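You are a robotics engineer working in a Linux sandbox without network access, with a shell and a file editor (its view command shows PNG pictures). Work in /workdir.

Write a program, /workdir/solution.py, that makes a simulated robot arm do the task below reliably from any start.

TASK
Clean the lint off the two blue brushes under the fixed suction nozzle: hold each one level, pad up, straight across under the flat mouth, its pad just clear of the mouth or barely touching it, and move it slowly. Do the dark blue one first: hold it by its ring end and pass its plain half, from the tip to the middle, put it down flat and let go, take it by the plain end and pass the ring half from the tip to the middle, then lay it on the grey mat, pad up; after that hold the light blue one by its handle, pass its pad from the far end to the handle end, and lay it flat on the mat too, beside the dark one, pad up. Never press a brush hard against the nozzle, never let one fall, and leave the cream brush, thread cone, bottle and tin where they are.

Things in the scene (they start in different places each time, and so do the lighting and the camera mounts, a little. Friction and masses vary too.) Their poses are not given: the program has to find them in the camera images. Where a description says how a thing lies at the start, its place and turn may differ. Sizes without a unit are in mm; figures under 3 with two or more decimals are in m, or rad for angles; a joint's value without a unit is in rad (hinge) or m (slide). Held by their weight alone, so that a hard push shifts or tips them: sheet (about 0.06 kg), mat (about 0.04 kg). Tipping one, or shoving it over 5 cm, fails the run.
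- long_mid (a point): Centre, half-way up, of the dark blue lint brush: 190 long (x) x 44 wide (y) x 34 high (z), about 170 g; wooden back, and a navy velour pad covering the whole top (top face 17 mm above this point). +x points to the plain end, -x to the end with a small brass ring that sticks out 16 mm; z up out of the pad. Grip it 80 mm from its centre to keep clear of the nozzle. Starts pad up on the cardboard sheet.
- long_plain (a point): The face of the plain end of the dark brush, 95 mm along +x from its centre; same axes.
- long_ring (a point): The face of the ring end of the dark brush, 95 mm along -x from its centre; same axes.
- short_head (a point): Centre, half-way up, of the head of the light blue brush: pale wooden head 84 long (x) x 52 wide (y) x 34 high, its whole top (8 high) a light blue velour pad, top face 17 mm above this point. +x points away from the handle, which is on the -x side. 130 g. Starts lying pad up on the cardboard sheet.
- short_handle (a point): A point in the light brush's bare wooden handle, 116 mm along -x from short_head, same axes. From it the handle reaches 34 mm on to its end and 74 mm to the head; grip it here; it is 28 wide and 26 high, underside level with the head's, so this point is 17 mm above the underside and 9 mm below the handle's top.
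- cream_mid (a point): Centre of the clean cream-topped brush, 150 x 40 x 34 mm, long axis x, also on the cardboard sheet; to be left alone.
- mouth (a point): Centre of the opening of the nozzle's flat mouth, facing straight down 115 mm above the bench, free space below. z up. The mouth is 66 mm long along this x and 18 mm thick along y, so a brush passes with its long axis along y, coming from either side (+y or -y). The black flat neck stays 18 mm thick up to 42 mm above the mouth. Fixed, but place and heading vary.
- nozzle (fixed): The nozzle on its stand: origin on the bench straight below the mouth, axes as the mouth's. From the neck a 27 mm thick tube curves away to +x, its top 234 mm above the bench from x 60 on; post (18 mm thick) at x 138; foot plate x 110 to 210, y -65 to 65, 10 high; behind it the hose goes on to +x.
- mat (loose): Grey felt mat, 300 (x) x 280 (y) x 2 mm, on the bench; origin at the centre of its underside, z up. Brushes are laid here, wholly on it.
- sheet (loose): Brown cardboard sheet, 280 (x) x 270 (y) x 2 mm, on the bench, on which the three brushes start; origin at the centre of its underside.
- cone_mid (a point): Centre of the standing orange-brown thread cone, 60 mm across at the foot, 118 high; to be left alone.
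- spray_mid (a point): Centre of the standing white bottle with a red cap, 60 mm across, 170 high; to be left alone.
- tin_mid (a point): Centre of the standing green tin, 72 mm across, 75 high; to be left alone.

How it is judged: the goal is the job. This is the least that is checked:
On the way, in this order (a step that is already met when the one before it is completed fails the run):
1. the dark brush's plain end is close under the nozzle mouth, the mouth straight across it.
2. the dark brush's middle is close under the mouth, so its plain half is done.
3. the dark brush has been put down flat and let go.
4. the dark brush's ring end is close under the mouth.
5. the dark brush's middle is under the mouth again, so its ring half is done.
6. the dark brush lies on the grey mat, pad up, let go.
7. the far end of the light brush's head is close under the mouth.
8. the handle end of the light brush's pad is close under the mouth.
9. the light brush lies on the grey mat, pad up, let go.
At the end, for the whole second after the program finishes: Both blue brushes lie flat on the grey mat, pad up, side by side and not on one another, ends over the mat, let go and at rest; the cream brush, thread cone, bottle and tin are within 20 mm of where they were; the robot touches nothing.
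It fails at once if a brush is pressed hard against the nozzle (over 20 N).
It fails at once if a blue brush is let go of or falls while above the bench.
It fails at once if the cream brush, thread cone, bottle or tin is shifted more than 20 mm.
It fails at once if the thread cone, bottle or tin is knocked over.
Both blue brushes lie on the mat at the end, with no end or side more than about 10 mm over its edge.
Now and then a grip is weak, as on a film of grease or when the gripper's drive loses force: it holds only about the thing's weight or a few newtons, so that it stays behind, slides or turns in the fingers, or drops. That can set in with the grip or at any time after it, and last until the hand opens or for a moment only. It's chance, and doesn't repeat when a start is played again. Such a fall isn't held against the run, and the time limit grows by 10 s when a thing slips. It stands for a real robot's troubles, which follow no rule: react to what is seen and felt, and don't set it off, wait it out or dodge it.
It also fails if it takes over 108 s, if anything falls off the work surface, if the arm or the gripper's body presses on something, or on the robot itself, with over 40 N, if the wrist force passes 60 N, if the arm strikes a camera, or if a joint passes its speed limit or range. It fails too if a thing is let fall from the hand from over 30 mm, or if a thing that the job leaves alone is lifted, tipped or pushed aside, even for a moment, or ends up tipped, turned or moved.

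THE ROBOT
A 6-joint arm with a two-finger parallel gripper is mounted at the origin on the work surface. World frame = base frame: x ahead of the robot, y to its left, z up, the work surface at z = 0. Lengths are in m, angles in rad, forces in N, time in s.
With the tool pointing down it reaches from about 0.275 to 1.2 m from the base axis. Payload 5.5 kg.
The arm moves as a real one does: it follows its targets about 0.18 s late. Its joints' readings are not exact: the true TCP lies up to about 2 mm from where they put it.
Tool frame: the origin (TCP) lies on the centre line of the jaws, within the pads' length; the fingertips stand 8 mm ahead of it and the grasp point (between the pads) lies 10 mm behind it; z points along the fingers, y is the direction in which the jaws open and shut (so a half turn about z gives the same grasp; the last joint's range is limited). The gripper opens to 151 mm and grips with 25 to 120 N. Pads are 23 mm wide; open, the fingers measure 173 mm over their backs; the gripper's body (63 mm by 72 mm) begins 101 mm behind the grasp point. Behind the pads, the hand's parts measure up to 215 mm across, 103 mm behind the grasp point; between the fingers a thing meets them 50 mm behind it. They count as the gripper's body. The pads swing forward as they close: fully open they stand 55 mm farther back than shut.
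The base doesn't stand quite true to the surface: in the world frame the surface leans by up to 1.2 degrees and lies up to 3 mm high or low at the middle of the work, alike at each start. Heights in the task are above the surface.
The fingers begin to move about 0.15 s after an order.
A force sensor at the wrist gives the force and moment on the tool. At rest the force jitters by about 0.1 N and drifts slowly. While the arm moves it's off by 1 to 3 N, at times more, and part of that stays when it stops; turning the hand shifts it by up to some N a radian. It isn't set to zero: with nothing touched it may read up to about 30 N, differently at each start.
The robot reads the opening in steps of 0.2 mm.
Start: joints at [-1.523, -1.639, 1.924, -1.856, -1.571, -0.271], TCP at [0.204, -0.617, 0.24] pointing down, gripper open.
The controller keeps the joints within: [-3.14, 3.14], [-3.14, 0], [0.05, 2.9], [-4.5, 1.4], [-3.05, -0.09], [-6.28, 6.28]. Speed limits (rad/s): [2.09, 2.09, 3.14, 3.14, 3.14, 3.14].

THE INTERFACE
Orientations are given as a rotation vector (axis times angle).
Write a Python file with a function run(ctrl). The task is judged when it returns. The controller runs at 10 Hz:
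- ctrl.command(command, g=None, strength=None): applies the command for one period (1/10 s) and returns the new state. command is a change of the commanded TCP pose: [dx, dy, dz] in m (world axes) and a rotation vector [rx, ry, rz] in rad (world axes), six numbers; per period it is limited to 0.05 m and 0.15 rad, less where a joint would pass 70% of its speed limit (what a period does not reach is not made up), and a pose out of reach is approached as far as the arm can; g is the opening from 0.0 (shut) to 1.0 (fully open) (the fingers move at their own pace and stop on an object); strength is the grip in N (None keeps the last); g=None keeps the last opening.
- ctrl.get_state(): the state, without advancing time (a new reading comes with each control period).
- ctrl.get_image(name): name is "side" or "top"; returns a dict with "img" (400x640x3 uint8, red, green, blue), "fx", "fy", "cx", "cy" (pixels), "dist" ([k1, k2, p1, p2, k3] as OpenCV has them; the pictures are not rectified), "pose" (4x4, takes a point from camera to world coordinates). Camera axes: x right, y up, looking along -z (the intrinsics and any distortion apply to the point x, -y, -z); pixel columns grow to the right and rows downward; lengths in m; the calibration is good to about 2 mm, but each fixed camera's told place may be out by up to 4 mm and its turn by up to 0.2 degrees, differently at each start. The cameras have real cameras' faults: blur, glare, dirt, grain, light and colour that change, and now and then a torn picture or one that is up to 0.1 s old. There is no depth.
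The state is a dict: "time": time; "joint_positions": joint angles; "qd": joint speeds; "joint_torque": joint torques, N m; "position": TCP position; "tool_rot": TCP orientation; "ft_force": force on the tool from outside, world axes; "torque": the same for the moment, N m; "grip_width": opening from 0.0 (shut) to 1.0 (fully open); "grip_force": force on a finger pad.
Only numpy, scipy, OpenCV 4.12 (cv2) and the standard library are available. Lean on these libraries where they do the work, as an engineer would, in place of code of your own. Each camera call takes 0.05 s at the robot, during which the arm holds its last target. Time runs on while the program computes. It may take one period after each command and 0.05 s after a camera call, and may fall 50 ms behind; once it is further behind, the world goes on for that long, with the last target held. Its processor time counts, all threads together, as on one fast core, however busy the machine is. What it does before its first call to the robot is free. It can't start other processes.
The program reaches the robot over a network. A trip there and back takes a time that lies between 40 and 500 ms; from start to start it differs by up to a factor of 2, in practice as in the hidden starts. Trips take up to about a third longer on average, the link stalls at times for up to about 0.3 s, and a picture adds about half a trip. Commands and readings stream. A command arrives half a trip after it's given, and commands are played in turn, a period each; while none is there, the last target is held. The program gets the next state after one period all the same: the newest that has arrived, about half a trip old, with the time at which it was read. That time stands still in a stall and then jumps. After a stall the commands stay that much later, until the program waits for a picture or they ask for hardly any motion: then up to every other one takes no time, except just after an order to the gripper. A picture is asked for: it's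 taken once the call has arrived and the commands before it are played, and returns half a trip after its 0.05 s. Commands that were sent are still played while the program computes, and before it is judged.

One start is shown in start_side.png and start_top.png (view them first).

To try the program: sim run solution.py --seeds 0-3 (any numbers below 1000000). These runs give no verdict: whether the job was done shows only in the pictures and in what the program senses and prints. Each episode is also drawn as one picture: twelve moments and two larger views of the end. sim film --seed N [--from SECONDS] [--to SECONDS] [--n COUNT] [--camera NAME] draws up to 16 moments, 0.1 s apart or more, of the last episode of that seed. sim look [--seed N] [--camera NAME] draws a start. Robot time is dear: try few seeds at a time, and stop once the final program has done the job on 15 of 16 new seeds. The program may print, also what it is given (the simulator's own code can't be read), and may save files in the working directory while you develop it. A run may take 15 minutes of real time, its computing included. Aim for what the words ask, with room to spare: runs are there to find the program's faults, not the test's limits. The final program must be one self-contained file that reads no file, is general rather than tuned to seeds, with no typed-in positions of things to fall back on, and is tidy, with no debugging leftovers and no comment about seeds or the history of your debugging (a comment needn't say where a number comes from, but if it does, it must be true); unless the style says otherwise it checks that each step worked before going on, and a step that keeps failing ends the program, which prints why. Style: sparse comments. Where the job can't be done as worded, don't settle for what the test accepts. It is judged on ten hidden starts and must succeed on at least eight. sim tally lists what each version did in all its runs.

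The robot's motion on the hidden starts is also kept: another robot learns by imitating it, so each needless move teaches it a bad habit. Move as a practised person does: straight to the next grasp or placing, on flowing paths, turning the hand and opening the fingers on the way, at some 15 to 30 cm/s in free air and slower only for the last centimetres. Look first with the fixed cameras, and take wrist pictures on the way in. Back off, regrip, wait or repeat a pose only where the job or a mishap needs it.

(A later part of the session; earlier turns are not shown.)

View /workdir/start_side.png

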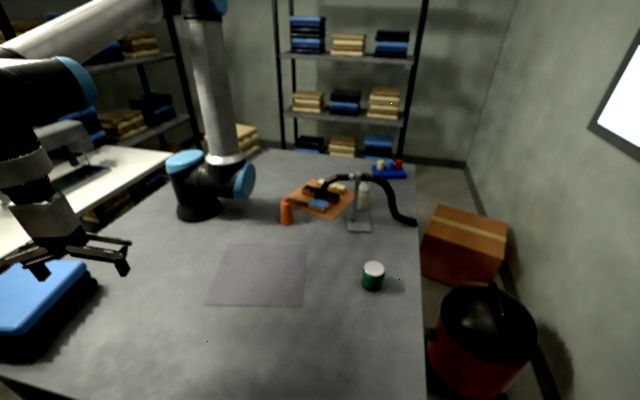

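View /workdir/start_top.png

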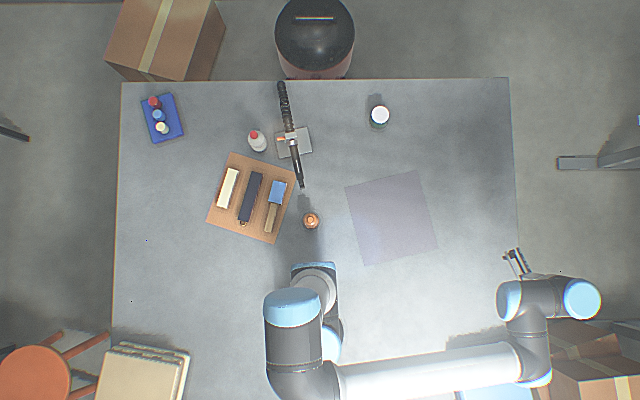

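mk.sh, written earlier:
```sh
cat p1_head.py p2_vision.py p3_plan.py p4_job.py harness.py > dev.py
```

```bash
cd /workdir; cat mk.sh; wc -l p*.py harness.py; cat p1_head.py p2_vision.py
```

```bash
cd /workdir; cat p3_plan.py; cat harness.py
```

```bash
cd /workdir; cat p4_job.py
```

```text
cat p1_head.py p2_vision.py p3_plan.py p4_job.py harness.py > dev.py
   69 p1_head.py
  412 p2_vision.py
  192 p3_plan.py
  484 p4_job.py
   22 pl.py
   15 harness.py
 1194 total
"""Clean two lint brushes under a fixed suction nozzle and lay them on the mat."""
from collections import deque
from dataclasses import dataclass

import cv2
import numpy as np
from scipy.interpolate import BSpline
from scipy.ndimage import gaussian_filter1d, map_coordinates
from scipy.optimize import minimize
from scipy.spatial.transform import Rotation

cv2.setNumThreads(1)

# The bench in the world frame, measured by touch. All poses below are in the bench's frame.
BENCH_ORIGIN = np.array([0.0, 0.0, 0.0036])
BENCH_TILT = Rotation.from_rotvec([-0.0173, 0.0051, 0.0])

WORK_AREA = (0.16, 0.91, -0.68, 0.68)
MAT_SIZE, SHEET_SIZE, LAYER = (0.300, 0.280), (0.280, 0.270), 0.002
BRUSH_HEIGHT = 0.034
DARK_PAD, LIGHT_PAD, CREAM_PAD = (0.190, 0.044), (0.084, 0.052), (0.150, 0.040)
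MOUTH_HEIGHT = 0.115
DARK_GRIP, HANDLE_GRIP = 0.080, -0.116
SLOT = 0.045

PERIOD, FULL_OPENING = 0.1, 0.151
CAP_HEIGHT, CAP_RADIUS = 0.416, 0.045
GRIP = 90.0
SINK = 0.0012  # the closing pads carry a brush down by about this much
TRIES = 6
PAD_GAP = 0.0025
FREE_SPEED, CARRY_SPEED, SWEEP_SPEED = 0.29, 0.25, 0.028


class Failure(Exception):
    """The job can't go on."""


class Slip(Exception):
    """The brush isn't, or is no longer, level in the hand."""


class Lean(Slip):
    """A slip that shows only in the wrist moment, so that it may have happened earlier."""


def unit(angle):
    return np.stack([np.cos(angle), np.sin(angle)], -1)


def wrap(angle, period=2 * np.pi):
    return (angle + period / 2) % period - period / 2


def to_world(pose, xy):
    """Points given in the frame of a planar pose (x, y, heading)."""
    xy = np.asarray(xy, float)
    return pose[:2] + xy[..., :1] * unit(pose[2]) + xy[..., 1:2] * unit(pose[2] + np.pi / 2)


def to_local(pose, xy):
    d = np.asarray(xy)[..., :2] - pose[:2]
    return np.stack([d @ unit(pose[2]), d @ unit(pose[2] + np.pi / 2)], -1)


def inside(pose, size, xy, margin=0.0):
    return np.all(np.abs(to_local(pose, xy)) < np.array(size) / 2 + margin, -1)


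# ---------------------------------------------------------------- vision

CIRCLE = unit(np.linspace(0, 2 * np.pi, 48, endpoint=False))


def grid(area, step):
    return np.stack(np.meshgrid(np.arange(area[0], area[1], step), np.arange(area[2], area[3], step),
                                indexing="ij"), -1)


def around(xy, reach):
    return xy[0] - reach, xy[0] + reach, xy[1] - reach, xy[1] + reach


def blur(image, sigma):
    return cv2.GaussianBlur(image, (0, 0), sigma)


class View:
    """Pictures from one fixed camera, as log brightness and colour relative to the bench."""

    def __init__(self, shots):
        cam = shots[0]
        pose, self.dist = np.asarray(cam["pose"]), np.asarray(cam["dist"], float)
        self.axes = BENCH_TILT.inv().as_matrix() @ pose[:3, :3]
        self.place = BENCH_TILT.inv().apply(pose[:3, 3] - BENCH_ORIGIN)
        self.focal, self.centre = np.array([cam["fx"], cam["fy"]]), np.array([cam["cx"], cam["cy"]])
        logs = [np.log(s["img"].astype(np.float32) + 10) for s in shots]
        u, v = np.clip(self.project(grid(WORK_AREA, 0.02), 0.0).reshape(-1, 2), 0, (639, 399)).astype(int).T
        logs = np.array([g - np.median(g[v, u], 0) for g in logs])
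        middle = np.median(logs, 0)
        red, green, blue = cv2.split(middle + np.clip(logs - middle, -0.1, 0.1).mean(0))
        self.light = 0.3 * red + 0.5 * green + 0.2 * blue
        self.blue = blue - red
        self.green = green - (red + blue) / 2
        self.red = red - green

    def project(self, xy, height):
        points = np.concatenate([xy, np.broadcast_to(height, xy.shape[:-1])[..., None]], -1)
        q = (points - self.place) @ self.axes
        x, y = -q[..., 0] / q[..., 2], q[..., 1] / q[..., 2]
        k1, k2, p1, p2, k3 = self.dist
        r = x * x + y * y
        gain = 1 + r * (k1 + r * (k2 + r * k3))
        bent = [x * gain + 2 * p1 * x * y + p2 * (r + 2 * x * x), y * gain + p1 * (r + 2 * y * y) + 2 * p2 * x * y]
        return np.stack(bent, -1) * self.focal + self.centre

    def plan(self, image, xy, height):
        """The image resampled on a level grid."""
        uv = self.project(xy, height).astype(np.float32)
        return cv2.remap(image, uv, None, cv2.INTER_LINEAR, borderMode=cv2.BORDER_REPLICATE)

    def sample(self, image, xy, height):
        uv = self.project(xy, height)
        return map_coordinates(image, [uv[..., 1], uv[..., 0]], order=1, mode="nearest")


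def match(plan, xy, shape, reach, headings, allowed=None, bonus=0.0):
    """Best pose and score of a template; shape(x, y) gives the masks of its inside and its surround."""
    step = xy[1, 0, 0] - xy[0, 0, 0]
    n = int(reach / step) + 1
    cells = np.stack(np.mgrid[-n:n + 1, -n:n + 1], -1) * step
    best = None, -np.inf
    for heading in headings:
        inner, outer = shape(cells @ unit(heading), cells @ unit(heading + np.pi / 2))
        kernel = (inner / inner.sum() - outer / outer.sum()).astype(np.float32)
        score = cv2.filter2D(plan, -1, kernel, borderType=cv2.BORDER_REPLICATE) + bonus
        if allowed is not None:
            score[~allowed] = -np.inf
        at = np.unravel_index(score.argmax(), score.shape)
        if score[at] > best[1]:
            best = np.append(xy[at], heading), float(score[at])
    return best


def match_disc(plan, xy, radius, allowed):
    def shape(x, y):
        out = np.hypot(x, y) - radius
        return out < 0, (out >= 0) & (out < 0.010)
    return match(plan, xy, shape, radius + 0.010, [0.0], allowed)


def match_box(plan, xy, size, headings, allowed=None, rim=0.012):
    def shape(x, y):
        out = np.maximum(abs(x) - size[0] / 2, abs(y) - size[1] / 2)
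        return out < 0, (out >= 0) & (out < rim)
    return match(plan, xy, shape, np.hypot(*size) / 2 + rim, headings, allowed)


def outline(size):
    """Points round a rectangle and their outward normals."""
    points, normals = [], []
    for axis in (0, 1):
        along = np.arange(0.002, size[1 - axis] / 2 - 0.003, 0.004)
        for t in np.r_[-along, along]:
            for sign in (-1, 1):
                points.append(np.roll([sign * size[axis] / 2, t], axis))
                normals.append(np.roll([sign, 0.0], axis))
    return np.array(points), np.array(normals)


def edge_steps(view, image, pose, points, normals, height, span=0.003):
    ends = view.sample(image, to_world(pose, [points - span * normals, points + span * normals]), height)
    return ends[0] - ends[1]


def fit_edges(view, image, pose, points, normals, height):
    """Refine a pose so that the image steps down most across the model's edges."""
    scale = np.array([0.003, 0.003, 0.03])

    def cost(d):
        return -edge_steps(view, image, pose + d * scale, points, normals, height).mean()
    simplex = np.vstack([np.zeros(3), np.eye(3)])
    fit = minimize(cost, simplex[0], method="Nelder-Mead",
                   options=dict(initial_simplex=simplex, xatol=0.03, fatol=1e-3))
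    return pose + fit.x * scale


def half_turn(step_degrees):
    return np.radians(np.arange(-90, 90, step_degrees))


def find_sheet(view):
    xy = grid(WORK_AREA, 0.008)
    brown = np.clip(-view.plan(blur(view.blue, 1), xy, 0.0), 0, 0.25)
    pose, score = match_box(brown, xy, SHEET_SIZE, half_turn(4)[11:34], rim=0.025)
    if score < 0.05:
        raise Failure("the cardboard sheet is not to be seen")
    return fit_edges(view, blur(-view.blue, 1), pose, *outline(SHEET_SIZE), LAYER)


def find_brushes(view, sheet):
    """Poses of the dark, the light and the cream brush's pads on the sheet."""
    top = LAYER + BRUSH_HEIGHT - 0.002
    xy = grid(around(sheet, 0.19), 0.004)
    on_sheet, well_in = inside(sheet, SHEET_SIZE, xy, -0.002), inside(sheet, SHEET_SIZE, xy, -0.015)
    blue, light = view.plan(view.blue, xy, top), view.plan(view.light, xy, top)
    card = np.median(blue[on_sheet])
    blue = np.where(on_sheet, blue, card).astype(np.float32)
    smooth = blur(view.blue, 0.7)

    dark, score = match_box(np.clip(blue, card, 0.15 * card), xy, DARK_PAD, half_turn(4), well_in)
    if score < -0.2 * card:
        raise Failure("the dark brush is not to be seen")
    dark = fit_edges(view, smooth, dark, *outline(DARK_PAD), top)
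    taken = inside(dark, DARK_PAD, xy, 0.008)
    blue[taken] = card

    pale, score = match_box(np.maximum(blue, card), xy, LIGHT_PAD, half_turn(6), well_in)
    if score < -0.3 * card:
        raise Failure("the light brush is not to be seen")
    pale = fit_edges(view, smooth, pale, *outline(LIGHT_PAD), top)
    if to_local(pale, sheet)[0] > 0:
        pale[2] += np.pi
    pale = fit_handle(view, pale)
    taken |= inside(np.append(to_world(pale, (-0.054, 0)), pale[2]), (0.192, 0.052), xy, 0.004)

    light = np.where(on_sheet & ~taken, light, np.median(light[on_sheet])).astype(np.float32)
    cream, _ = match_box(light + 0.5 * np.where(taken, card, blue).astype(np.float32), xy, CREAM_PAD,
                         half_turn(4), well_in & ~taken)
    return ring_behind(view, dark), pale, cream


def fit_handle(view, pose):
    """Turn the light brush about its head until the handle's edges fit."""
    points, normals = outline((0.100, 0.028))
    sides = normals[:, 1] != 0
    wood = blur(view.light + 0.5 * view.blue, 0.6)
    turns = np.linspace(-0.12, 0.12, 49)
    steps = [edge_steps(view, wood, pose + (0, 0, t), points[sides] - (0.098, 0), normals[sides], 0.027).mean()
             for t in turns]
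    return pose + (0, 0, turns[np.argmax(steps)])


def ring_contrast(view, pose):
    patch = grid((-0.112, -0.100, -0.010, 0.0101), 0.002)
    detail = view.light - blur(view.light, 1.2)
    return float(np.std(view.sample(detail, to_world(pose, patch), 0.016)))


def ring_behind(view, pose):
    """Point the dark brush's x axis away from its ring; the far end counts for less, as its shadow shows there."""
    if unit(pose[2]) @ pose[:2] < 0:
        pose = pose + (0, 0, np.pi)
    turned = pose + (0, 0, np.pi)
    return turned if ring_contrast(view, turned) > 3 * ring_contrast(view, pose) else pose


def nozzle_outline():
    """Edge points of the black parts as they show from above, their normals and heights."""
    x = np.r_[np.arange(-0.027, -0.013, 0.003), np.arange(0.004, 0.102, 0.004), np.arange(0.158, 0.190, 0.004)]
    half = np.select([x < 0, x < 0.15], [0.008, 0.0125], 0.016)
    z = np.interp(x, [-0.027, -0.013, 0.004, 0.024, 0.064], [0.120, 0.128, 0.175, 0.200, 0.2205])
    parts = [(x, half, 0, 1, z), (x, -half, 0, -1, z)]
    across = np.linspace(-1, 1, 7)
    parts += [(-0.0295, 0.005 * across, -1, 0, 0.117), (0.105, 0.008 * across, 1, 0, 0.228),
              (0.1525, 0.010 * across, -1, 0, 0.228)]
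    table = np.hstack([np.broadcast_arrays(*part) for part in parts]).T
    return table[:, :2], table[:, 2:4], table[:, 4]


def find_nozzle(view, sheet):
    """Search for the clamp, with the black tube and hose in line and the orange knob beside it."""
    height, clamp = 0.222, 0.138
    xy = grid(WORK_AREA, 0.004)
    light = blur(view.plan(view.light, xy, height), 0.6)
    black = np.tanh(cv2.morphologyEx(light, cv2.MORPH_BLACKHAT, np.ones((13, 13))) / 0.3)
    red = blur(view.plan(view.red, xy, height), 0.7)
    orange = np.tanh(cv2.morphologyEx(red, cv2.MORPH_TOPHAT, np.ones((9, 9))) / 0.15)

    def shape(x, y):
        pipe = ((x > -0.165) & (x < -0.036)) | ((x > 0.018) & (x < 0.060))
        gaps = ((x > -0.215) & (x < -0.195)) | ((x > -0.030) & (x < 0.012))
        return pipe & (abs(y) < 0.010), (pipe & (abs(abs(y) - 0.023) < 0.003)) | (gaps & (abs(y) < 0.014))
    knob = cv2.dilate(blur(orange, 1), np.ones((3, 3)))
    beside_knob = np.roll(knob, -round(0.034 / 0.004), 1)
    allowed = ~inside(sheet, SHEET_SIZE, xy, 0.03) & clear_of_robot(xy)
    pose, score = match(black, xy, shape, 0.217, np.radians(np.arange(-45, 46, 3)), allowed, 0.5 * beside_knob)
    if score < 0.35:
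        raise Failure("the nozzle is not to be seen")
    points, normals, z = nozzle_outline()
    points = points - (clamp, 0)
    shade = blur(-np.exp(0.5 * view.light), 0.6)
    starts = [np.append(to_world(pose, (d, 0)), pose[2]) for d in (-0.006, 0.0, 0.006)]
    fits = [fit_edges(view, shade, start, points, normals, z) for start in starts]
    pose = max(fits, key=lambda p: edge_steps(view, shade, p, points, normals, z).mean())
    return np.append(to_world(pose, (-clamp, 0)), pose[2])


def clear_of_robot(xy):
    return (np.linalg.norm(xy, axis=-1) > 0.30) & (xy[..., 0] > 0.25) & (abs(xy[..., 1]) < 0.50)


def blob(view, image, xy, height, radius, level):
    """How far the colour at each place stands out from its surroundings, from 0 to 1."""
    plan = view.plan(image, xy, height)
    cells = radius / (xy[1, 0, 0] - xy[0, 0, 0])
    return np.tanh(np.maximum(blur(plan, 0.5 * cells) - blur(plan, 1.5 * cells), 0) / level)


def roundness(view, xy, height, radius, hidden):
    """Share of a circle round each place along which the brightness falls outward."""
    gx, gy = np.gradient(blur(view.plan(view.light, xy, height), 0.8))
    gain = ~hidden / (np.hypot(gx, gy) + 0.04)
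    r = radius / (xy[1, 0, 0] - xy[0, 0, 0])
    cells = np.mgrid[-int(r) - 3:int(r) + 4, -int(r) - 3:int(r) + 4].astype(np.float32)
    ring = np.exp(-(np.hypot(*cells) - r) ** 2)
    kx, ky = (cells * ring / (r * ring.sum())).astype(np.float32)
    return -cv2.filter2D(gx * gain, -1, kx) - cv2.filter2D(gy * gain, -1, ky)


def find_standing(top, side, sheet, nozzle):
    """Places of the thread cone, the bottle and the tin."""
    xy = grid(WORK_AREA, 0.004)
    foot = np.append(to_world(nozzle, (0.16, 0)), nozzle[2])
    free = ~inside(sheet, SHEET_SIZE, xy, 0.018) & ~inside(foot, (0.10, 0.13), xy, 0.015) & clear_of_robot(xy)
    under_pipe = inside(foot, (0.40, 0.06), xy)

    def take(score):
        place = xy[np.unravel_index(np.where(free, score, -1).argmax(), score.shape)].copy()
        free[np.linalg.norm(xy - place, axis=-1) < 0.07] = False
        return place

    def orange(view):
        return np.clip(np.minimum(view.red, -view.blue - view.red + 0.05), 0, 0.4)

    def red(view):
        return np.clip(view.red - abs(view.blue + view.red), 0, 0.6)

    def green(view):
        return np.clip(-view.red - 0.4 * np.maximum(view.blue, 0), 0, 0.4)
    bottle = take(blob(top, red(top), xy, 0.168, 0.015, 0.3) + 0.5 * blob(side, red(side), xy, 0.160, 0.02, 0.15)
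                  - under_pipe)
    bottle = fit_edges(top, blur(top.red, 0.8), np.append(bottle, 0), 0.014 * CIRCLE, CIRCLE, 0.164)[:2]
    cone = take(blob(top, orange(top), xy, 0.05, 0.028, 0.1) + 0.6 * blob(side, orange(side), xy, 0.06, 0.03, 0.1)
                - under_pipe)
    patch = blur(top.plan(np.clip(top.red - top.blue, 0, 1), xy, 0.04), 3.5)
    cone = xy[np.unravel_index(np.where(np.linalg.norm(xy - cone, axis=-1) < 0.025, patch, -1).argmax(), patch.shape)]
    cone = fit_edges(top, blur(top.red - top.blue, 1), np.append(cone, 0), 0.028 * CIRCLE, CIRCLE, 0.02)[:2]

    pipe = np.zeros(top.light.shape, np.uint8)
    spine = np.array([(-0.030, 0.117), (0.0, 0.175), (0.060, 0.221), (0.200, 0.221), (0.270, 0.150)])
    cv2.polylines(pipe, [top.project(to_world(nozzle, spine[:, :1] * (1, 0)), spine[:, 1]).round().astype(np.int32)],
                  False, 1, 12)
    hidden = top.plan(pipe, xy, 0.075) > 0
    light = top.plan(top.light, xy, 0.075)
    lid = blur(np.where(hidden, 0, np.clip(light - cv2.blur(light, (61, 61)), -0.15, 0.25)).astype(np.float32), 4)
    flank = cv2.dilate(blob(top, green(top), xy, 0.04, 0.016, 0.04) * ~hidden, np.ones((19, 19)))
    tin = take(1.5 * roundness(top, xy, 0.075, 0.036, hidden) + 1.5 * lid + 0.3 * flank
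               + 0.4 * blob(side, green(side), xy, 0.03, 0.036, 0.05))
    return cone, bottle, tin


def find_mat(view, busy):
    """The mat may differ from the bench only by a faint step in colour or a thin dark rim."""
    step = 0.004
    middle = np.array([WORK_AREA[0] + WORK_AREA[1], WORK_AREA[2] + WORK_AREA[3]]) / 2
    xy = grid(WORK_AREA, step)
    valid = ~busy(xy)

    def tame(parts):
        size = np.sqrt(sum(p * p for p in parts))
        gain = valid / np.sqrt(size ** 2 + (1.5 * np.median(size[valid]) + 1e-4) ** 2)
        return [(p * gain).astype(np.float32) for p in parts]
    fields = []
    for image, sigma in ((view.light, 1.0), (view.blue, 1.5), (view.green, 1.5)):
        plan = blur(view.plan(image, xy, LAYER), sigma)
        fields += tame(np.gradient(plan))
    along_x, along_y = np.gradient(blur(view.plan(view.light, xy, LAYER), 0.8))
    fields += tame([*np.gradient(along_x), np.gradient(along_y, axis=1)])
    steps_x, steps_y, (xx, mixed, yy) = cv2.merge(fields[0:6:2]), cv2.merge(fields[1:6:2]), fields[6:]

    best = None, 0.0
    for heading in np.radians(np.arange(-45, 45, 1.5)):
        frame = np.append(middle, heading)
        c, s = unit(heading)
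        reach = abs(np.array([[c, s], [s, c]])) @ (np.array(valid.shape) * step / 2)
        corner = -reach
        origin = (to_world(frame, corner) - xy[0, 0]) / step
        warp = np.array([[c, s, origin[1]], [-s, c, origin[0]]])
        rows, cols = (2 * reach / step).astype(int)

        def turned(a, b):
            both = cv2.merge([*cv2.split(steps_x * a + steps_y * b), xx * a * a + mixed * (2 * a * b) + yy * b * b])
            return cv2.warpAffine(both, warp, (cols, rows), flags=cv2.INTER_LINEAR | cv2.WARP_INVERSE_MAP)
        across_x, across_y = cv2.blur(turned(float(c), float(s)), (69, 1)), cv2.blur(turned(-float(s), float(c)), (1, 69))
        for quarter, size in enumerate((MAT_SIZE, MAT_SIZE[::-1])):
            n, m = (int(round(d / step)) for d in size)
            near = across_x[:-n, m // 2:m // 2 - m] + across_y[n // 2:n // 2 - n, :-m]
            far = across_x[n:, m // 2:m // 2 - m] + across_y[n // 2:n // 2 - n, m:]
            d = near - far
            score = np.sqrt(d[..., 0] ** 2 + d[..., 1] ** 2 + d[..., 2] ** 2) + 1.5 * (near[..., 3] + far[..., 3])
            at = np.unravel_index(score.argmax(), score.shape)
            if score[at] > best[1]:
                centre = to_world(frame, corner + (np.array(at) + (n / 2, m / 2)) * step)
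                best = np.append(centre, heading + quarter * np.pi / 2), float(score[at])
    return best


def camera_error(view, cap):
    """Where the wrist's blue cap is seen, less where it is; None if it can't be made out."""
    height = cap[2]
    xy = grid(around(cap, 0.08), 0.002)
    image = blur(view.blue + 0.25 * view.light, 0.7)
    pose, _ = match_disc(view.plan(image, xy, height), xy, CAP_RADIUS, np.linalg.norm(xy - cap[:2], axis=-1) < 0.02)
    edges = CAP_RADIUS * CIRCLE, CIRCLE, height
    pose = fit_edges(view, image, pose, *edges)
    error = pose[:2] - cap[:2]
    clear = np.median(edge_steps(view, image, pose, *edges)) > 0.08
    return error if clear and np.linalg.norm(error) < 0.014 else None


def find_again(view, brush, other):
    """Pose of a brush if it lies pad up near where it was last known to be; else None."""
    top = BRUSH_HEIGHT
    xy = grid(around(brush.pose, 0.30), 0.004)
    blue = blur(view.blue, 0.7)
    if brush.pad == DARK_PAD:
        image = 2 * np.clip(blue, -0.05, 0.12) + 2 * np.clip(-view.green, 0, 0.07)
        image += 0.6 * np.clip(-view.light, 0, 0.6) * np.clip(1 + 5 * blue, 0, 1)
    else:
        image = np.clip(blue, -0.05, 0.4) * np.clip(2 + 4 * view.light, 0, 1)
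    plan = view.plan(image, xy, top)
    plan[inside(other.pose, other.pad, xy, 0.003)] = 0
    near = np.linalg.norm(xy - brush.pose[:2], axis=-1) < 0.19
    pose, score = match_box(plan, xy, brush.pad, brush.pose[2] + half_turn(4), near)
    pose = fit_edges(view, image, pose, *outline(brush.pad), top)
    find_again.score = score
    return pose if score > 0.10 else None


@dataclass
class Scene:
    sheet: np.ndarray
    mat: np.ndarray
    nozzle: np.ndarray
    dark: np.ndarray
    pale: np.ndarray
    cream: np.ndarray
    cone: np.ndarray
    bottle: np.ndarray
    tin: np.ndarray

    def shift(self, offset):
        for place in vars(self).values():
            place[:2] += offset

    def floor(self, xy):
        """Height above the bench of whatever a brush would rest on there."""
        return LAYER * (inside(self.mat, MAT_SIZE, xy) | inside(self.sheet, SHEET_SIZE, xy))


def survey(view, side, least_mat_score=2.0):
    sheet = find_sheet(view)
    dark, pale, cream = find_brushes(view, sheet)
    nozzle = find_nozzle(view, sheet)
    standing = find_standing(view, side, sheet, nozzle)
    foot = np.append(to_world(nozzle, (0.16, 0)), nozzle[2])

    def busy(xy):
        mask = inside(sheet, SHEET_SIZE, xy, 0.015) | inside(foot, (0.10, 0.13), xy, 0.012)
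        mask |= inside(foot, (0.44, 0.05), xy)
        for place in standing:
            mask |= np.linalg.norm(xy - place, axis=-1) < 0.045
        return mask
    mat, score = find_mat(view, busy)
    survey.score = score
    if score < least_mat_score:
        raise Failure("the mat is not to be seen")
    return Scene(sheet, mat, nozzle, dark, pale, cream, *standing)
```

```text
# ---------------------------------------------------------------- planning
# A hand pose is (x, y, height of the TCP, heading of the tool's x axis), with the tool pointing down.

METRIC = np.array([1.0, 1.0, 1.0, 0.22])
UP = np.array([0.0, 0.0, 1.0, 0.0])

# Neck, tube, stand and hose as upright cylinders (x, radius, z from, to) in the nozzle's frame.
NOZZLE = np.array([*[(x, 0.011, MOUTH_HEIGHT, 0.157) for x in (-0.024, -0.008, 0.008, 0.024)],
                   (0.008, 0.016, 0.157, 0.205), (0.030, 0.016, 0.180, 0.228),
                   *[(x, 0.018, 0.200, 0.236) for x in (0.055, 0.080, 0.105)],
                   (0.138, 0.012, 0.0, 0.2), (0.138, 0.050, 0.2, 0.245), (0.170, 0.080, 0.0, 0.010),
                   (0.200, 0.035, 0.18, 0.245), (0.260, 0.045, 0.0, 0.235), (0.330, 0.050, 0.0, 0.100)])


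@dataclass
class Brush:
    name: str
    pose: np.ndarray
    pad: tuple
    span: tuple
    grip_width: float
    grip_height: float
    moment: float

    def ends(self):
        return to_world(self.pose, np.outer(self.span, (1, 0)))

    def cylinders(self):
        x = np.linspace(self.span[0] + 0.015, self.span[1] - 0.015, 7)
        radius = np.where(x > -self.pad[0] / 2 - 0.01, self.pad[1], self.grip_width) / 2 + 0.002
        return np.c_[to_world(self.pose, np.c_[x, 0 * x]), radius, 0 * x, 0 * x + LAYER + BRUSH_HEIGHT]

    def on_mat(self, mat, pose, margin):
        corners = [(x, y * self.pad[1] / 2) for x in self.span for y in (-1, 1)]
        return inside(mat, MAT_SIZE, to_world(pose, corners), -margin).all()


@dataclass
class Hold:
    """A grip at a place along a brush; turn is the tool's heading less the brush's."""
    brush: Brush
    at: float
    turn: float

    @property
    def outward(self):
        """Sense along the brush's x axis from the hand to the free end."""
        return -np.sign(self.at)

    def hand(self, pose, lift, near):
        """Hand pose that has the brush at this pose and height, turned least from the heading near."""
        return np.r_[to_world(pose, (self.at, 0)), lift + self.brush.grip_height + SINK,
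                     near + wrap(pose[2] + self.turn - near)]

    def brush_pose(self, hand):
        heading = hand[3] - self.turn
        return np.append(hand[:2] - self.at * unit(heading), heading)

    def boxes(self, droop=0.0):
        b = self.brush
        x = np.sort((np.array([b.span, (-b.pad[0] / 2, b.pad[0] / 2)]) - self.at) * np.cos(self.turn))
        z = np.array([-droop, BRUSH_HEIGHT]) - b.grip_height - SINK
        return np.vstack([hand_boxes(b.grip_width), (*x[0], -0.1, 0.014, *z),
                          (*x[1], -0.1, b.pad[1] / 2, *z)])


def hand_boxes(opening):
    """Boxes (x from, to, |y| from, to, z from, to) round the fingers, their links, the body and the wrist."""
    half = opening / 2
    return np.array([(-0.012, 0.012, half, half + 0.012, -0.0065, 0.045),
                     (-0.020, 0.020, -0.1, max(half + 0.032, 0.055), 0.042, 0.115),
                     (-0.038, 0.038, -0.1, 0.045, 0.110, 0.200),
                     (-0.055, 0.055, -0.1, 0.055, 0.200, 0.400)])


def obstacles(scene, brushes):
    """Upright cylinders (x, y, radius, z from, to) round everything on the bench."""
    x = np.linspace(-0.060, 0.060, 5)
    return np.vstack([np.c_[to_world(scene.nozzle, NOZZLE[:, :1] * (1, 0)), NOZZLE[:, 1:]],
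                      [(*to_world(scene.cream, (d, 0)), 0.023, 0, LAYER + BRUSH_HEIGHT) for d in x],
                      *[(*scene.cone, radius, 0, top) for radius, top in ((0.030, 0.03), (0.028, 0.055), (0.026, 0.075), (0.024, 0.118))],
                      (*scene.bottle, 0.032, 0, 0.172), (*scene.tin, 0.039, 0, 0.075), (0, 0, 0.17, 0, 0.3),
                      *[b.cylinders() for b in brushes]])


def clearances(hands, boxes, cylinders):
    """Distance of each cylinder from the nearest box, for each hand pose."""
    h, c = np.asarray(hands, np.float32)[..., None, :], cylinders.astype(np.float32)
    dx, dy, cos, sin = c[:, 0] - h[..., 0], c[:, 1] - h[..., 1], np.cos(h[..., 3]), np.sin(h[..., 3])
    x, y = dx * cos + dy * sin, abs(dy * cos - dx * sin)
    low, high = c[:, 3] - h[..., 2], c[:, 4] - h[..., 2]
    nearest = np.inf
    for x0, x1, y0, y1, z0, z1 in boxes.tolist():
        level = gap(np.maximum(x0 - x, x - x1), np.maximum(y0 - y, y - y1)) - c[:, 2]
        nearest = np.minimum(nearest, gap(level, np.maximum(z0 - high, low - z1)))
    return nearest


def gap(a, b):
    return np.sqrt(np.maximum(a, 0) ** 2 + np.maximum(b, 0) ** 2) + np.minimum(np.maximum(a, b), 0)


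def spline_basis(controls, samples):
    knots = np.r_[0, 0, 0, np.linspace(0, 1, controls - 2), 1, 1, 1]
    return BSpline(knots, np.eye(controls), 3)(np.linspace(0, 1, samples))


def upward(hand, height=0.045):
    return hand + np.outer([0, 0.4 * height, height], UP)


def plan_path(leave, arrive, boxes, cylinders, lowest=0.055):
    """Short, low, smooth path between two runs of spline control points, its cost and its room to spare."""
    leave, arrive = np.asarray(leave), np.asarray(arrive)
    a, b = leave[-1], arrive[0]
    basis = spline_basis(len(leave) + 3 + len(arrive), 36)
    fixed = basis[:, :len(leave)] @ leave + basis[:, -len(arrive):] @ arrive
    weights = basis[:, len(leave):-len(arrive)]
    line = a + np.outer([0.22, 0.5, 0.78], b - a)
    line[:, 2] = np.maximum(line[:, 2], lowest)

    def cost(free):
        free = free.reshape(-1, 3, 4) / METRIC
        path = fixed + weights @ free
        steps = np.diff(path * METRIC, axis=1)
        length = np.linalg.norm(steps, axis=-1) + 1e-6
        bends = (np.diff(steps / length[..., None], axis=1) ** 2).sum(-1)
        close = np.maximum(0.03 - clearances(path[:, 1:], boxes, cylinders), 0) / 0.03
        strain = np.maximum(0.33 - np.linalg.norm(path[:, 1:, :2], axis=-1), 0) / 0.03
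        height = path[:, 1:, 2]
        rate = 1 + 1.5 * height + 10 * np.maximum(height - 0.18, 0) + 16 * (close ** 3).sum(-1) + 3 * strain ** 2
        return (rate * length).sum(1) + 0.06 * bends.sum(1) + 30 * (np.maximum(lowest - free[..., 2], 0) ** 2).sum(1)

    def cost_and_slope(free):
        values = cost(free + np.vstack([np.zeros(12), 3e-4 * np.eye(12)]))
        return values[0], (values[1:] - values[0]) / 3e-4
    inward = -line[:, :2] / np.linalg.norm(line[:, :2], axis=1, keepdims=True)
    guesses = []
    for shift in (-0.09, -0.045, 0.0, 0.045, 0.09, 0.14, 0.20):
        for height in (0.0, 0.085, 0.18, 0.29):
            for share in ([0.0, 0.1, 0.6], [0.22, 0.5, 0.78], [0.4, 0.9, 1.0]):
                guess = np.c_[line[:, :2] + shift * inward, np.maximum(line[:, 2], height),
                              a[3] + (b[3] - a[3]) * np.array(share)]
                guesses.append((guess * METRIC).ravel())
    at_ends = clearances([leave[0], arrive[-1]], boxes, cylinders).min(0)
    wanted = np.clip(clearances(np.vstack([leave, arrive]), boxes, cylinders).min(0) - 0.002, 0.0015, 0.012)
    wanted = np.minimum(wanted, at_ends - 0.001)

    def solve(starts, count):
        for i in np.argsort(cost(starts))[:count]:
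            fit = minimize(cost_and_slope, starts[i], jac=True, method="L-BFGS-B", options=dict(maxfun=25, ftol=1e-3))
            controls = np.vstack([leave, fit.x.reshape(3, 4) / METRIC, arrive])
            path = spline_basis(len(controls), 240) @ controls
            spare = (clearances(path, boxes, cylinders) - wanted).min()
            yield path, fit.fun + 100 * max(-spare, 0), spare
    guesses = np.array(guesses)
    plans = list(solve(guesses, 3))
    if max(plan[2] for plan in plans) < 0:
        scatter = np.random.default_rng(0).normal(size=(4, len(guesses), 3, 4)) * (0.07, 0.07, 0.02, 0.10)
        plans += solve((guesses + scatter.reshape(4, -1, 12)).reshape(-1, 12), 5)
    return min(plans, key=lambda plan: plan[1])


def path_length(path):
    return np.r_[0, np.cumsum(np.linalg.norm(np.diff(path * METRIC, axis=0), axis=1))]


def timed(path, limit, accel=0.6):
    """One pose a period along a path, within the speed limits given for its points."""
    s = path_length(path)
    at = np.linspace(0, s[-1], max(int(s[-1] / 0.001), 8))
    ds = at[1] + 1e-9
    points = np.stack([np.interp(at, s, column) for column in path.T], 1)
    bend = np.linalg.norm(gaussian_filter1d(np.gradient(points * METRIC, ds, axis=0), 2, 0, order=1), axis=1) / ds
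    v2 = np.minimum(np.interp(at, s, np.broadcast_to(limit, s.shape)) ** 2, 1.3 * accel / (bend + 1e-6))
    v2[[0, -1]] = 0
    v2 = np.minimum.accumulate(v2 - 2 * accel * at) + 2 * accel * at
    v2 = np.minimum.accumulate((v2 + 2 * accel * at)[::-1])[::-1] - 2 * accel * at
    v = np.sqrt(np.maximum(v2, 1e-10))
    t = np.r_[0, np.cumsum(2 * ds / (v[1:] + v[:-1]))]
    ticks = np.linspace(0, t[-1], int(np.ceil(t[-1] / PERIOD)) + 1)
    poses = np.stack([np.interp(ticks, t, column) for column in points.T], 1)
    padded = np.pad(poses, ((2, 2), (0, 0)), "edge")
    return (0.2 * padded[:-2] + 0.6 * padded[1:-1] + 0.2 * padded[2:])[1:]


def easing(path, top):
    """Speed limits that are low over the first and last centimetres."""
    s = path_length(path)
    return np.minimum(top, np.minimum(0.04 + 5 * s, 0.025 + 5 * (s[-1] - s)))



import pickle as _pk, os as _os, time as _tm
_run=run
class _C:
    def __init__(s,c): s.c=c; s.log=[]; s.imgs=[]; st=c.get_state(); s.p=np.array(st['position']); s.g=1; s.st=st; s.tag=''
    def get_state(s): return s.c.get_state()
    def command(s,cmd,g=None,strength=None):
        s.p=s.p+cmd[:3]; s.g=s.g if g is None else g
        st=s.c.command(cmd,g,strength); s.log.append(dict(st,cp=s.p,g=s.g,tag=s.tag)); return st
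    def get_image(s,n):
        im=s.c.get_image(n); s.imgs.append((len(s.log),n,im)); return im
def run(ctrl):
    c=_C(ctrl); f='/workdir/runs/r_%d_%d.pkl'%(_tm.time(),_os.getpid()); print('log',f)
    try: _run(c)
    finally: _pk.dump(dict(log=c.log,imgs=c.imgs),open(f,'wb'))
```

```text
# ---------------------------------------------------------------- robot

class Balance:
    """Kalman filter on the level part of the wrist moment, which shows whether a brush still sticks out.

    Its state is the sensor's offset in world axes, its offset in tool axes, and the brush's moment.
    """
    INERTIA = 0.37

    def __init__(self, state):
        self.recent = deque([state], 3)
        self.x = np.r_[state["torque"][:2], 0, 0, 0]
        self.cov = np.diag([1.0, 1.0, 1.0, 1.0, 0.0]) ** 2
        self.heading = None
        self.load(0.0)

    def load(self, moment):
        self.nominal = self.x[4] = moment
        self.cov[4, :] = self.cov[:, 4] = 0
        self.cov[4, 4] = (0.22 * moment) ** 2
        self.surprises = deque([0.0], 3)

    def update(self, state, free):
        if state["time"] <= self.recent[-1]["time"]:
            return
        self.recent.append(state)
        if len(self.recent) < 3 or not free:
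            return
        times, places = (np.array([s[key] for s in self.recent]) for key in ("time", "position"))
        dt = np.diff(times)
        accel = np.diff(np.diff(places, axis=0) / dt[:, None], axis=0)[0] / dt.mean()
        x_axis = Rotation.from_rotvec(self.recent[1]["tool_rot"]).apply([1, 0, 0])
        c, s = x_axis[:2]
        heading = np.arctan2(s, c)
        turned = abs(wrap(heading - (heading if self.heading is None else self.heading)))
        self.heading = heading
        self.cov[[0, 1], [0, 1]] += 0.001 ** 2 + 0.006 ** 2 * turned
        model = np.array([[1, 0, c, -s, -s], [0, 1, s, c, c]])
        error = self.recent[1]["torque"][:2] - self.INERTIA * np.array([-accel[1], accel[0]]) - model @ self.x
        noise = 0.012 + 0.04 * np.linalg.norm(accel[:2]) + 0.4 * max(dt.max() - 0.14, 0.07 - dt.min(), 0)
        spread = model @ self.cov @ model.T + noise ** 2 * np.eye(2)
        self.surprises.append(np.sqrt(error @ np.linalg.solve(spread, error)))
        if self.surprises[-1] < 3.4 or not self.nominal and self.surprises[-1] < 8:
            gain = self.cov @ model.T @ np.linalg.inv(spread)
            self.x += gain @ error
            self.cov -= gain @ model @ self.cov

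    def upset(self):
        self.worst = max(getattr(self, 'worst', 0), sorted([0, *self.surprises])[-2]); self.peak = max(getattr(self, 'peak', 0), self.surprises[-1])
        weightless = self.x[4] / self.nominal < 0.35
        return weightless or sum(z > 3.4 for z in self.surprises) >= 2 or self.surprises[-1] > 8


class Arm:
    def __init__(self, ctrl):
        self.ctrl = ctrl
        self.state = ctrl.get_state()
        self.position = np.array(self.state["position"])
        self.rotation = Rotation.from_rotvec(self.state["tool_rot"])
        self.target = self.measured(0.0)
        self.motion = np.zeros(4)
        self.balance = Balance(self.state)
        self.touching_below = self.grip_jump = 0.0

    def measured(self, near):
        x_axis = (BENCH_TILT.inv() * Rotation.from_rotvec(self.state["tool_rot"])).apply([1, 0, 0])
        return np.append(BENCH_TILT.inv().apply(self.state["position"] - BENCH_ORIGIN),
                         near + wrap(np.arctan2(x_axis[1], x_axis[0]) - near))

    @property
    def pose(self):
        return self.measured(self.target[3])

    @property
    def cap(self):
        return BENCH_TILT.inv().apply(self.position + self.rotation.apply([0, 0, -CAP_HEIGHT]) - BENCH_ORIGIN)

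    @property
    def opening(self):
        return self.state["grip_width"] * FULL_OPENING

    def step(self, hand=None, opening=None, strength=None):
        hand = self.target if hand is None else np.array(hand)
        self.motion, self.target = hand - self.target, hand
        position = BENCH_ORIGIN + BENCH_TILT.apply(hand[:3])
        rotation = BENCH_TILT * Rotation.from_euler("ZX", [hand[3], np.pi])
        change = np.r_[position - self.position, (rotation * self.rotation.inv()).as_rotvec()]
        self.position, self.rotation = position, rotation
        height, force = self.pose[2], self.state["grip_force"]
        self.state = self.ctrl.command(change, None if opening is None else opening / FULL_OPENING, strength)
        self.balance.update(self.state, height > self.touching_below)
        free = min(height, self.pose[2]) > self.touching_below
        self.grip_jump = abs(self.state["grip_force"] - force) if free else 0.0
        self.jmax = max(getattr(self, 'jmax', 0), self.grip_jump if force > 50 else 0)

    def follow(self, poses, watch=None, openings=None):
        for i, hand in enumerate(poses):
            self.step(hand, (openings or {}).get(i))
            if watch:
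                watch()

    def brake(self):
        motion = self.motion
        self.follow(self.target + np.outer([0.5, 0.7], motion))

    def wait_for(self, done, seconds=2.5, watch=None):
        for _ in range(round(seconds / PERIOD)):
            if done():
                return True
            self.follow([self.target], watch)
        return done()

    def within(self, tolerance):
        return np.linalg.norm((self.pose - self.target) * METRIC) < tolerance

    def arrive(self, tolerance):
        if not self.wait_for(lambda: self.within(tolerance)):
            raise Failure("the arm doesn't reach its target")

    def look(self, name="top", count=1):
        return View([self.ctrl.get_image(name) for _ in range(count)])


# ---------------------------------------------------------------- the job

# Ways out from under the mouth: metres back along the brush, metres off the nozzle's front, share of the dip.
BACK_OUT = np.array([(0, 0, 0), (0.002, 0, -0.55), (0.03, 0, -1), (0.09, 0, -1), (0.13, 0, -1)])
FRONT_OUT = np.array([(0, 0, 0), (0, 0.002, -0.55), (0.005, 0.025, -1), (0.01, 0.06, -1), (0.01, 0.085, -1)])


@dataclass
class Sweep:
    entry: np.ndarray
    line: np.ndarray
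    exits: list
    room: float


class Job:
    def __init__(self, ctrl):
        self.arm = arm = Arm(ctrl)
        top, self.scene = self.first_look()
        self.dark = Brush("dark", self.scene.dark, DARK_PAD, (-0.111, 0.095), 0.044, 0.0085, 0.14)
        self.pale = Brush("light", self.scene.pale, LIGHT_PAD, (-0.150, 0.042), 0.028, 0.0100, 0.10)
        self.leave = arm.target[None]
        self.camera_errors = []
        self.camera_error = np.zeros(2)
        self.calibrate(top, 0.15)
        self.places = None

    def first_look(self):
        try:
            top = self.arm.look("top", 3)
            return top, survey(top, self.arm.look("side"), 4.0)
        except Failure:
            top = self.arm.look("top", 7)
            return top, survey(top, self.arm.look("side", 2), 2.0)

    def calibrate(self, view, weight=1.0):
        """Correct all that the camera has placed by how far off it shows the wrist."""
        error = camera_error(view, self.arm.cap)
        print('cam', None if error is None else (error * 1e3).round(1))
        if error is not None:
            self.camera_errors.append((*error, weight))
            table = np.array(self.camera_errors)
            error = np.average(table[:, :2], 0, table[:, 2])
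            self.scene.shift(self.camera_error - error)
            self.camera_error = error

    def obstacles(self, held=None):
        return obstacles(self.scene, [b for b in (self.dark, self.pale) if b is not held])

    def room(self, hands, boxes, held=None):
        return clearances(hands, boxes, self.obstacles(held)).min()

    def route(self, leaves, arrive, boxes, held=None, lowest=0.055):
        """Path by the first of these ways of leaving that has room."""
        plans = []
        for leave in leaves:
            plans.append(plan_path(leave, arrive, boxes, self.obstacles(held), lowest))
            if plans[-1][2] >= 0:
                break
        path, _, spare = max(plans, key=lambda plan: plan[2])
        print('route %.3f%s' % (self.room(path[30:-30], boxes, held), '!' if spare < 0 else ''))
        if spare < -0.004:
            raise Failure("no clear path was found")
        return path

    def opening_for(self, hold, grasp):
        """The widest of some openings that leaves room beside the fingers."""
        for play in (0.030, 0.024, 0.018):
            opening = hold.brush.grip_width + play
            if self.room(upward(grasp), hand_boxes(opening), hold.brush) > 0.008:
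                break
        return opening

    def fetch(self, brush, at):
        """Go to a brush and close the fingers on it."""
        arm = self.arm
        headings = wrap(brush.pose[2], np.pi) + np.pi * np.arange(-1, 2)
        heading = min(headings, key=lambda h: abs(h - arm.target[3]) + 0.4 * abs(h))
        hold = Hold(brush, at, wrap(heading - brush.pose[2]))
        grasp = hold.hand(brush.pose, self.scene.floor(to_world(brush.pose, (at, 0))) - SINK, heading)
        opening = self.opening_for(hold, grasp)
        path = self.route([self.leave], upward(grasp, 0.06)[::-1], hand_boxes(opening), lowest=0.07)
        poses = timed(path, easing(path, FREE_SPEED))
        arm.touching_below = grasp[2] + 0.003
        arm.follow(poses, openings={max(len(poses) - 16, len(poses) // 3): opening})
        arm.arrive(0.012)
        arm.step(opening=0.0, strength=GRIP)
        if len(self.camera_errors) < 3:
            self.calibrate(arm.look())
            hold.at = to_local(brush.pose, grasp)[0]
        self.leave = upward(grasp)
        return hold

    def regrip(self, hold):
        """Close the open fingers again on a brush that lies between them."""
        arm = self.arm
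        grasp = arm.target.copy()
        grasp[2] = self.scene.floor(grasp) + hold.brush.grip_height
        arm.touching_below = grasp[2] + 0.003
        arm.step(grasp, 0.0, GRIP)
        self.leave = upward(grasp)
        return hold

    def check_hold(self, hold):
        arm = self.arm
        if abs(arm.opening - hold.brush.grip_width + 0.003) > 0.007 or arm.state["grip_force"] < 0.7 * GRIP:
            raise Slip("the grip has given way")
        if arm.grip_jump > 0.8:
            raise Slip("it has jerked in the fingers")
        if arm.balance.upset():
            raise Lean("its weight has shifted")

    def carry(self, hold, poses):
        self.arm.follow(poses, lambda: self.check_hold(hold))

    def confirm_grip(self, hold):
        arm = self.arm
        arm.wait_for(lambda: arm.state["grip_force"] > 0.8 * GRIP, 1.5)
        arm.balance.load(hold.brush.moment * hold.outward * np.cos(hold.turn))
        self.check_hold(hold)

    def sweep_line(self, hold, side, near, aside, skew, rise):
        """Hand poses that rise to the mouth from one side and pass the pad under it."""
        tip = hold.brush.pad[0] / 2
        along = np.arange(tip + 0.030, -0.004 - (0 if hold.brush is self.dark else tip), -0.001)
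        mouth = np.append(to_world(self.scene.nozzle, (aside, 0)), self.scene.nozzle[2] + skew)
        centred = np.append(mouth[:2], mouth[2] - side * hold.outward * np.pi / 2)
        back = np.r_[side * unit(mouth[2] + np.pi / 2), 0, 0]
        ramp = np.clip((along - tip - 0.004) / 0.026, 0, 1) ** 2
        hand = hold.hand(centred, MOUTH_HEIGHT - BRUSH_HEIGHT - PAD_GAP, near)
        return hand + np.outer(along, back) - np.outer(rise * ramp, UP), back

    def plan_sweep(self, hold, near):
        """Pass centred and square from the mat's side, or as near to that as the things standing about allow."""
        mat_side = np.sign(to_local(self.scene.nozzle, self.scene.mat)[1])
        others = self.obstacles(hold.brush)[len(NOZZLE):]
        options = sorted((0.3 * np.hypot(aside, 0.1 * skew) + 0.0005 * (rise == 0) + 0.001 * (side != mat_side),
                          side, aside, skew, rise)
                         for side in (-1, 1) for aside in np.arange(-6, 7) * 0.002
                         for skew in np.arange(-4, 5) * 0.025 for rise in (0.010, 0.0))
        best = None
        for charge, side, aside, skew, rise in options:
            if best and charge >= best[0]:
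                break
            line, back = self.sweep_line(hold, side, near, aside, skew, rise)
            room = clearances(line[::-6], hold.boxes(), others).min()
            fingers = clearances(line[::-6], hand_boxes(hold.brush.grip_width), others).min()
            cost = charge + 2 * max(0.0034 - room, 0) + 0.4 * max(0.005 - room, 0) + 0.3 * max(0.012 - fingers, 0)
            if not best or cost < best[0]:
                best = cost, line, back, room, side, rise, aside, skew
        _, line, back, room, side, rise, aside, skew = best
        if aside or skew: print('aside', aside, 'skew', skew)
        axes = [back, np.r_[-unit(self.scene.nozzle[2]), 0, 0], UP]
        runs = [BACK_OUT, FRONT_OUT] if side == mat_side else [FRONT_OUT, BACK_OUT]
        exits = [line[-1] + (run * (1, 1, dip)) @ axes for dip in (0.018, 0.008, 0.0005) for run in runs]
        rooms = [clearances(spline_basis(len(run), 30) @ run, hold.boxes(), others).min() for run in exits]
        exits = [run for run, left in zip(exits, rooms) if left >= min(0.006, room - 0.001, max(rooms))]
        return Sweep(line[0] + np.outer([0.008, 0], back - 70 * rise * UP), line, exits, room)

    def spot_cost(self, hold, pose, origin):
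        """Way from a hand pose to the grip on a brush lying at this pose, plus charges for lack of room."""
        hand = hold.hand(pose, LAYER, origin[3])
        boxes = np.vstack([hold.boxes(), hand_boxes(hold.brush.grip_width + 0.03)])
        tight = max(0.03 - clearances(upward(hand, 0.06), boxes, obstacles(self.scene, [])).min(), 0)
        strain = max(0.35 - np.linalg.norm(hand[:2]), 0) + max(abs(hand[3]) - 5.1, 0)
        return np.linalg.norm((hand - origin) * METRIC) + 20 * tight + 10 * strain

    def regrip_spot(self, hold, origin):
        """Where on the mat to put the dark brush down to change ends."""
        mat = self.scene.mat
        after = Hold(self.dark, DARK_GRIP, hold.turn)
        start = self.plan_sweep(after, 0.0).line[0]

        def cost(spot):
            heading = hold.hand(spot, 0, origin[3])[3]
            wound_up = abs(heading + wrap(start[3] - heading)) > 3.5
            return self.spot_cost(hold, spot, origin) + self.spot_cost(after, spot, start) + 0.1 * wound_up
        spots = [np.append(to_world(mat, xy), mat[2] + turn) for xy in grid((-0.08, 0.09, -0.08, 0.09), 0.04).reshape(-1, 2)
                 for turn in np.arange(8) * np.pi / 4]
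        return min((spot for spot in spots if self.dark.on_mat(mat, spot, 0.022)), key=cost)

    def slots(self, brush, axis, offset):
        """The two ways a brush can lie along an axis of the mat, this far aside from its middle."""
        frame = self.scene.mat + (0, 0, axis)
        return [np.append(to_world(frame, (-np.mean(brush.span) * np.cos(turn), offset)), frame[2] + turn)
                for turn in (0, np.pi)]

    def share_mat(self, hold, origin):
        """Choose two places side by side on the mat, when the dark brush is about to be laid."""
        after = Hold(self.pale, HANDLE_GRIP, 0.0)
        start, end = self.plan_sweep(after, 0.0).line[[0, -1]]
        options = []
        for axis in (0, np.pi / 2):
            for offset in (-SLOT, SLOT):
                dark, pale = self.slots(self.dark, axis, offset), self.slots(self.pale, axis, -offset)
                under_pass = inside(dark[0], DARK_PAD, np.linspace(start, end, 8), 0.04).mean()
                cost = (min(self.spot_cost(hold, spot, origin) for spot in dark)
                        + min(self.spot_cost(after, spot, end) for spot in pale) + 0.15 * under_pass)
                options.append((cost, {self.dark.name: dark, self.pale.name: pale}))
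        return min(options, key=lambda option: option[0])[1]

    def final_spot(self, hold, origin):
        self.places = self.places or self.share_mat(hold, origin)
        return min(self.places[hold.brush.name], key=lambda spot: self.spot_cost(hold, spot, origin))

    def way_in(self, hold, sweep):
        """Poses from the pick to the end of the pass."""
        if sweep.room < 0:
            raise Failure(f"there is no room to pass the {hold.brush.name} brush under the nozzle")
        path = self.route([self.leave], sweep.entry, hold.boxes(), hold.brush)
        limits = np.r_[easing(path, CARRY_SPEED), np.full(len(sweep.line) - 1, SWEEP_SPEED)]
        return timed(np.vstack([path, sweep.line[1:]]), limits)

    def way_down(self, hold, leaves, choose_spot):
        """Poses that end with the brush lying on the mat."""
        origin = leaves[0][-1]
        goal = hold.hand(choose_spot(hold, origin), LAYER, origin[3])
        path = self.route(leaves, upward(goal, 0.035)[::-1], hold.boxes(), hold.brush, 0.045)
        return timed(path, easing(path, CARRY_SPEED))

    def release(self, hold):
        arm = self.arm
        opening = self.opening_for(hold, arm.target)
        arm.step(opening=opening)
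        if not arm.wait_for(lambda: arm.opening > hold.brush.grip_width + 0.003):
            raise Failure("the fingers don't open")
        arm.balance.load(0.0)
        hold.brush.pose[:] = hold.brush_pose(arm.target)
        self.leave = upward(arm.target, 0.055)

    def way_to_ground(self, hold, firm):
        """Path that lowers a drooping brush about its free end, onto clear ground close by."""
        brush, start = hold.brush, self.arm.target
        reach = abs(brush.pad[0] / 2 * hold.outward - hold.at)
        fall = np.clip(start[2] - brush.grip_height - LAYER, 0, 0.9 * reach)
        retreat = 0.0 if firm else reach - np.sqrt(reach ** 2 - fall ** 2)
        goal = start - retreat * hold.outward * np.r_[unit(start[3] - hold.turn), 0, 0]
        goal[2] = brush.grip_height + LAYER + 0.002
        if fall < 0.025:
            return np.linspace(start, goal, 100)
        shifts = np.stack(np.mgrid[-13:14, -13:14, 0:1, -3:4], -1).reshape(-1, 4) * (0.014, 0.014, 0, 0.13)
        boxes = np.vstack([hold.boxes(droop=fall), hand_boxes(brush.grip_width + 0.02)])
        others = self.obstacles(brush)
        tight = np.maximum(0.012 - clearances(goal + shifts, boxes, others).min(-1), 0)
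        tight += np.maximum(0.32 - np.linalg.norm((goal + shifts)[:, :2], axis=1), 0)
        goal = goal + shifts[np.argmin(np.linalg.norm(shifts * METRIC, axis=1) + 40 * tight)]
        return plan_path(start[None], upward(goal, 0.015)[::-1], boxes, others, goal[2] + 0.015)[0]

    def set_down(self, hold, path):
        arm, brush, goal = self.arm, hold.brush, path[-1]
        left = path_length(path)[-1] - path_length(path)
        poses = timed(path, np.minimum(0.14, 0.025 + 2.5 * left))
        # It may have sunk in the fingers: near the bench they pinch so lightly that it can slide back.
        low = np.argmax(poses[:, 2] < goal[2] + 0.045)
        arm.follow(poses, openings={low: brush.grip_width - 0.0002})
        arm.arrive(0.006)

    def look_at(self, places):
        """Withdraw to the right of these places, where the arm doesn't hide them, and take a picture."""
        arm = self.arm
        bearing = np.arctan2(places[:, 1], places[:, 0]).min()
        aside = np.r_[0.42 * unit(bearing - 0.30), 0.16, arm.target[3]]
        boxes = hand_boxes(0.075)
        while self.room(aside, boxes) < 0.04:
            aside[2] += 0.02
        path, *_ = plan_path(self.leave, aside[None], boxes, self.obstacles(), 0.09)
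        arm.follow(timed(path, FREE_SPEED))
        self.leave = arm.target[None]
        return arm.look()

    def locate(self, view, brush):
        pose = find_again(view, brush, self.pale if brush is self.dark else self.dark)
        print('again', pose, brush.pose, find_again.score)
        if pose is not None:
            brush.pose[:] = pose - (*self.camera_error, 0)
        return pose is not None

    def put_down_slipped(self, hold, goal):
        """Get a brush that has slipped out of the hand; says whether it lies "at goal", "in place" or "astray"."""
        arm, brush = self.arm, hold.brush
        lost_at = hold.brush_pose(arm.pose)
        arm.brake()
        if arm.opening < brush.grip_width - 0.012:
            arm.balance.load(0.0)
            brush.pose[:] = lost_at
            self.leave = upward(arm.target, 0.03)
            return "astray"
        firm = arm.state["grip_force"] > 0.9 * GRIP and arm.balance.surprises[-1] < 3.4
        for ground, outcome in ((goal, "at goal"), (self.leave[0], "in place")):
            if ground is not None and np.linalg.norm(arm.target[:2] - ground[:2]) < 0.02 and arm.target[2] < 0.06:
                path = np.linspace(arm.target, ground + 0.001 * UP, 100)
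                break
        else:
            path, outcome = self.way_to_ground(hold, firm), "in place" if firm else "astray"
        self.set_down(hold, path)
        held = arm.opening > brush.grip_width - 0.008
        self.release(hold)
        return outcome if held else "astray"

    def fetch_again(self, brush, at):
        view = self.look_at(brush.ends())
        if not self.locate(view, brush) and not self.locate(self.arm.look("top", 3), brush):
            raise Failure(f"the {brush.name} brush isn't to be seen pad up")
        return self.fetch(brush, at)

    def clean(self, brush, at, choose_spot, swept=False):
        """Take a brush, pass it under the nozzle and lay it down; after a slip, take it up again."""
        arm = self.arm
        hold = self.fetch(brush, at)
        for tries_left in reversed(range(TRIES)):
            sweep = None if swept else self.plan_sweep(hold, arm.target[3])
            print('S', None if swept else '%.3f' % sweep.room, 'at %.4f' % hold.at)
            way_in = [] if swept else self.way_in(hold, sweep)
            way_down = self.way_down(hold, [self.leave] if swept else sweep.exits, choose_spot)
            try:
                self.confirm_grip(hold)
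                # The readings lag, so the pass only counts some periods after its end.
                self.carry(hold, [*way_in, *way_down[:6]])
                swept = True
                self.carry(hold, way_down[6:-4])
                arm.touching_below = way_down[-1][2] + 0.003
                self.carry(hold, way_down[-4:])
                if not arm.wait_for(lambda: arm.within(0.002), 1.5, lambda: self.check_hold(hold)):
                    raise Lean("it has met the mat early")
                print('m %.3f z %.1f %.1f jump %.2f' % (arm.balance.x[4], arm.balance.worst, arm.balance.peak, arm.jmax)); arm.jmax = arm.balance.worst = arm.balance.peak = 0
                self.release(hold)
                return
            except Slip as slip:
                print(f"The {brush.name} brush slipped at {arm.state['time']:.1f} s: {slip}")
                outcome = self.put_down_slipped(hold, way_down[-1] if swept else None)
                print(outcome); arm.jmax = arm.balance.worst = arm.balance.peak = 0
                if outcome == "at goal" and not isinstance(slip, Lean):
                    return
                swept = swept and outcome != "at goal"
            if tries_left:
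                hold = self.fetch_again(brush, at) if outcome == "astray" else self.regrip(hold)
        raise Failure(f"the {brush.name} brush keeps slipping")

    def check_result(self):
        view = self.look_at(np.vstack([self.dark.ends(), self.pale.ends()]))
        for brush, at in ((self.dark, DARK_GRIP), (self.pale, HANDLE_GRIP)):
            if not self.locate(view, brush):
                print(f"The camera can't confirm that the {brush.name} brush lies on the mat")
            elif not brush.on_mat(self.scene.mat, brush.pose, 0.0):
                print(f"The {brush.name} brush isn't wholly on the mat and is laid again")
                self.clean(brush, at, self.final_spot, swept=True)
                self.arm.follow(timed(self.leave, CARRY_SPEED))
                self.leave = self.arm.target[None]

    def run(self):
        self.clean(self.dark, -DARK_GRIP, self.regrip_spot)
        self.clean(self.dark, DARK_GRIP, self.final_spot)
        self.clean(self.pale, HANDLE_GRIP, self.final_spot)
        self.check_result()


def run(ctrl):
    try:
        Job(ctrl).run()
    except Failure as failure:
        print("Stopped:", failure)
```

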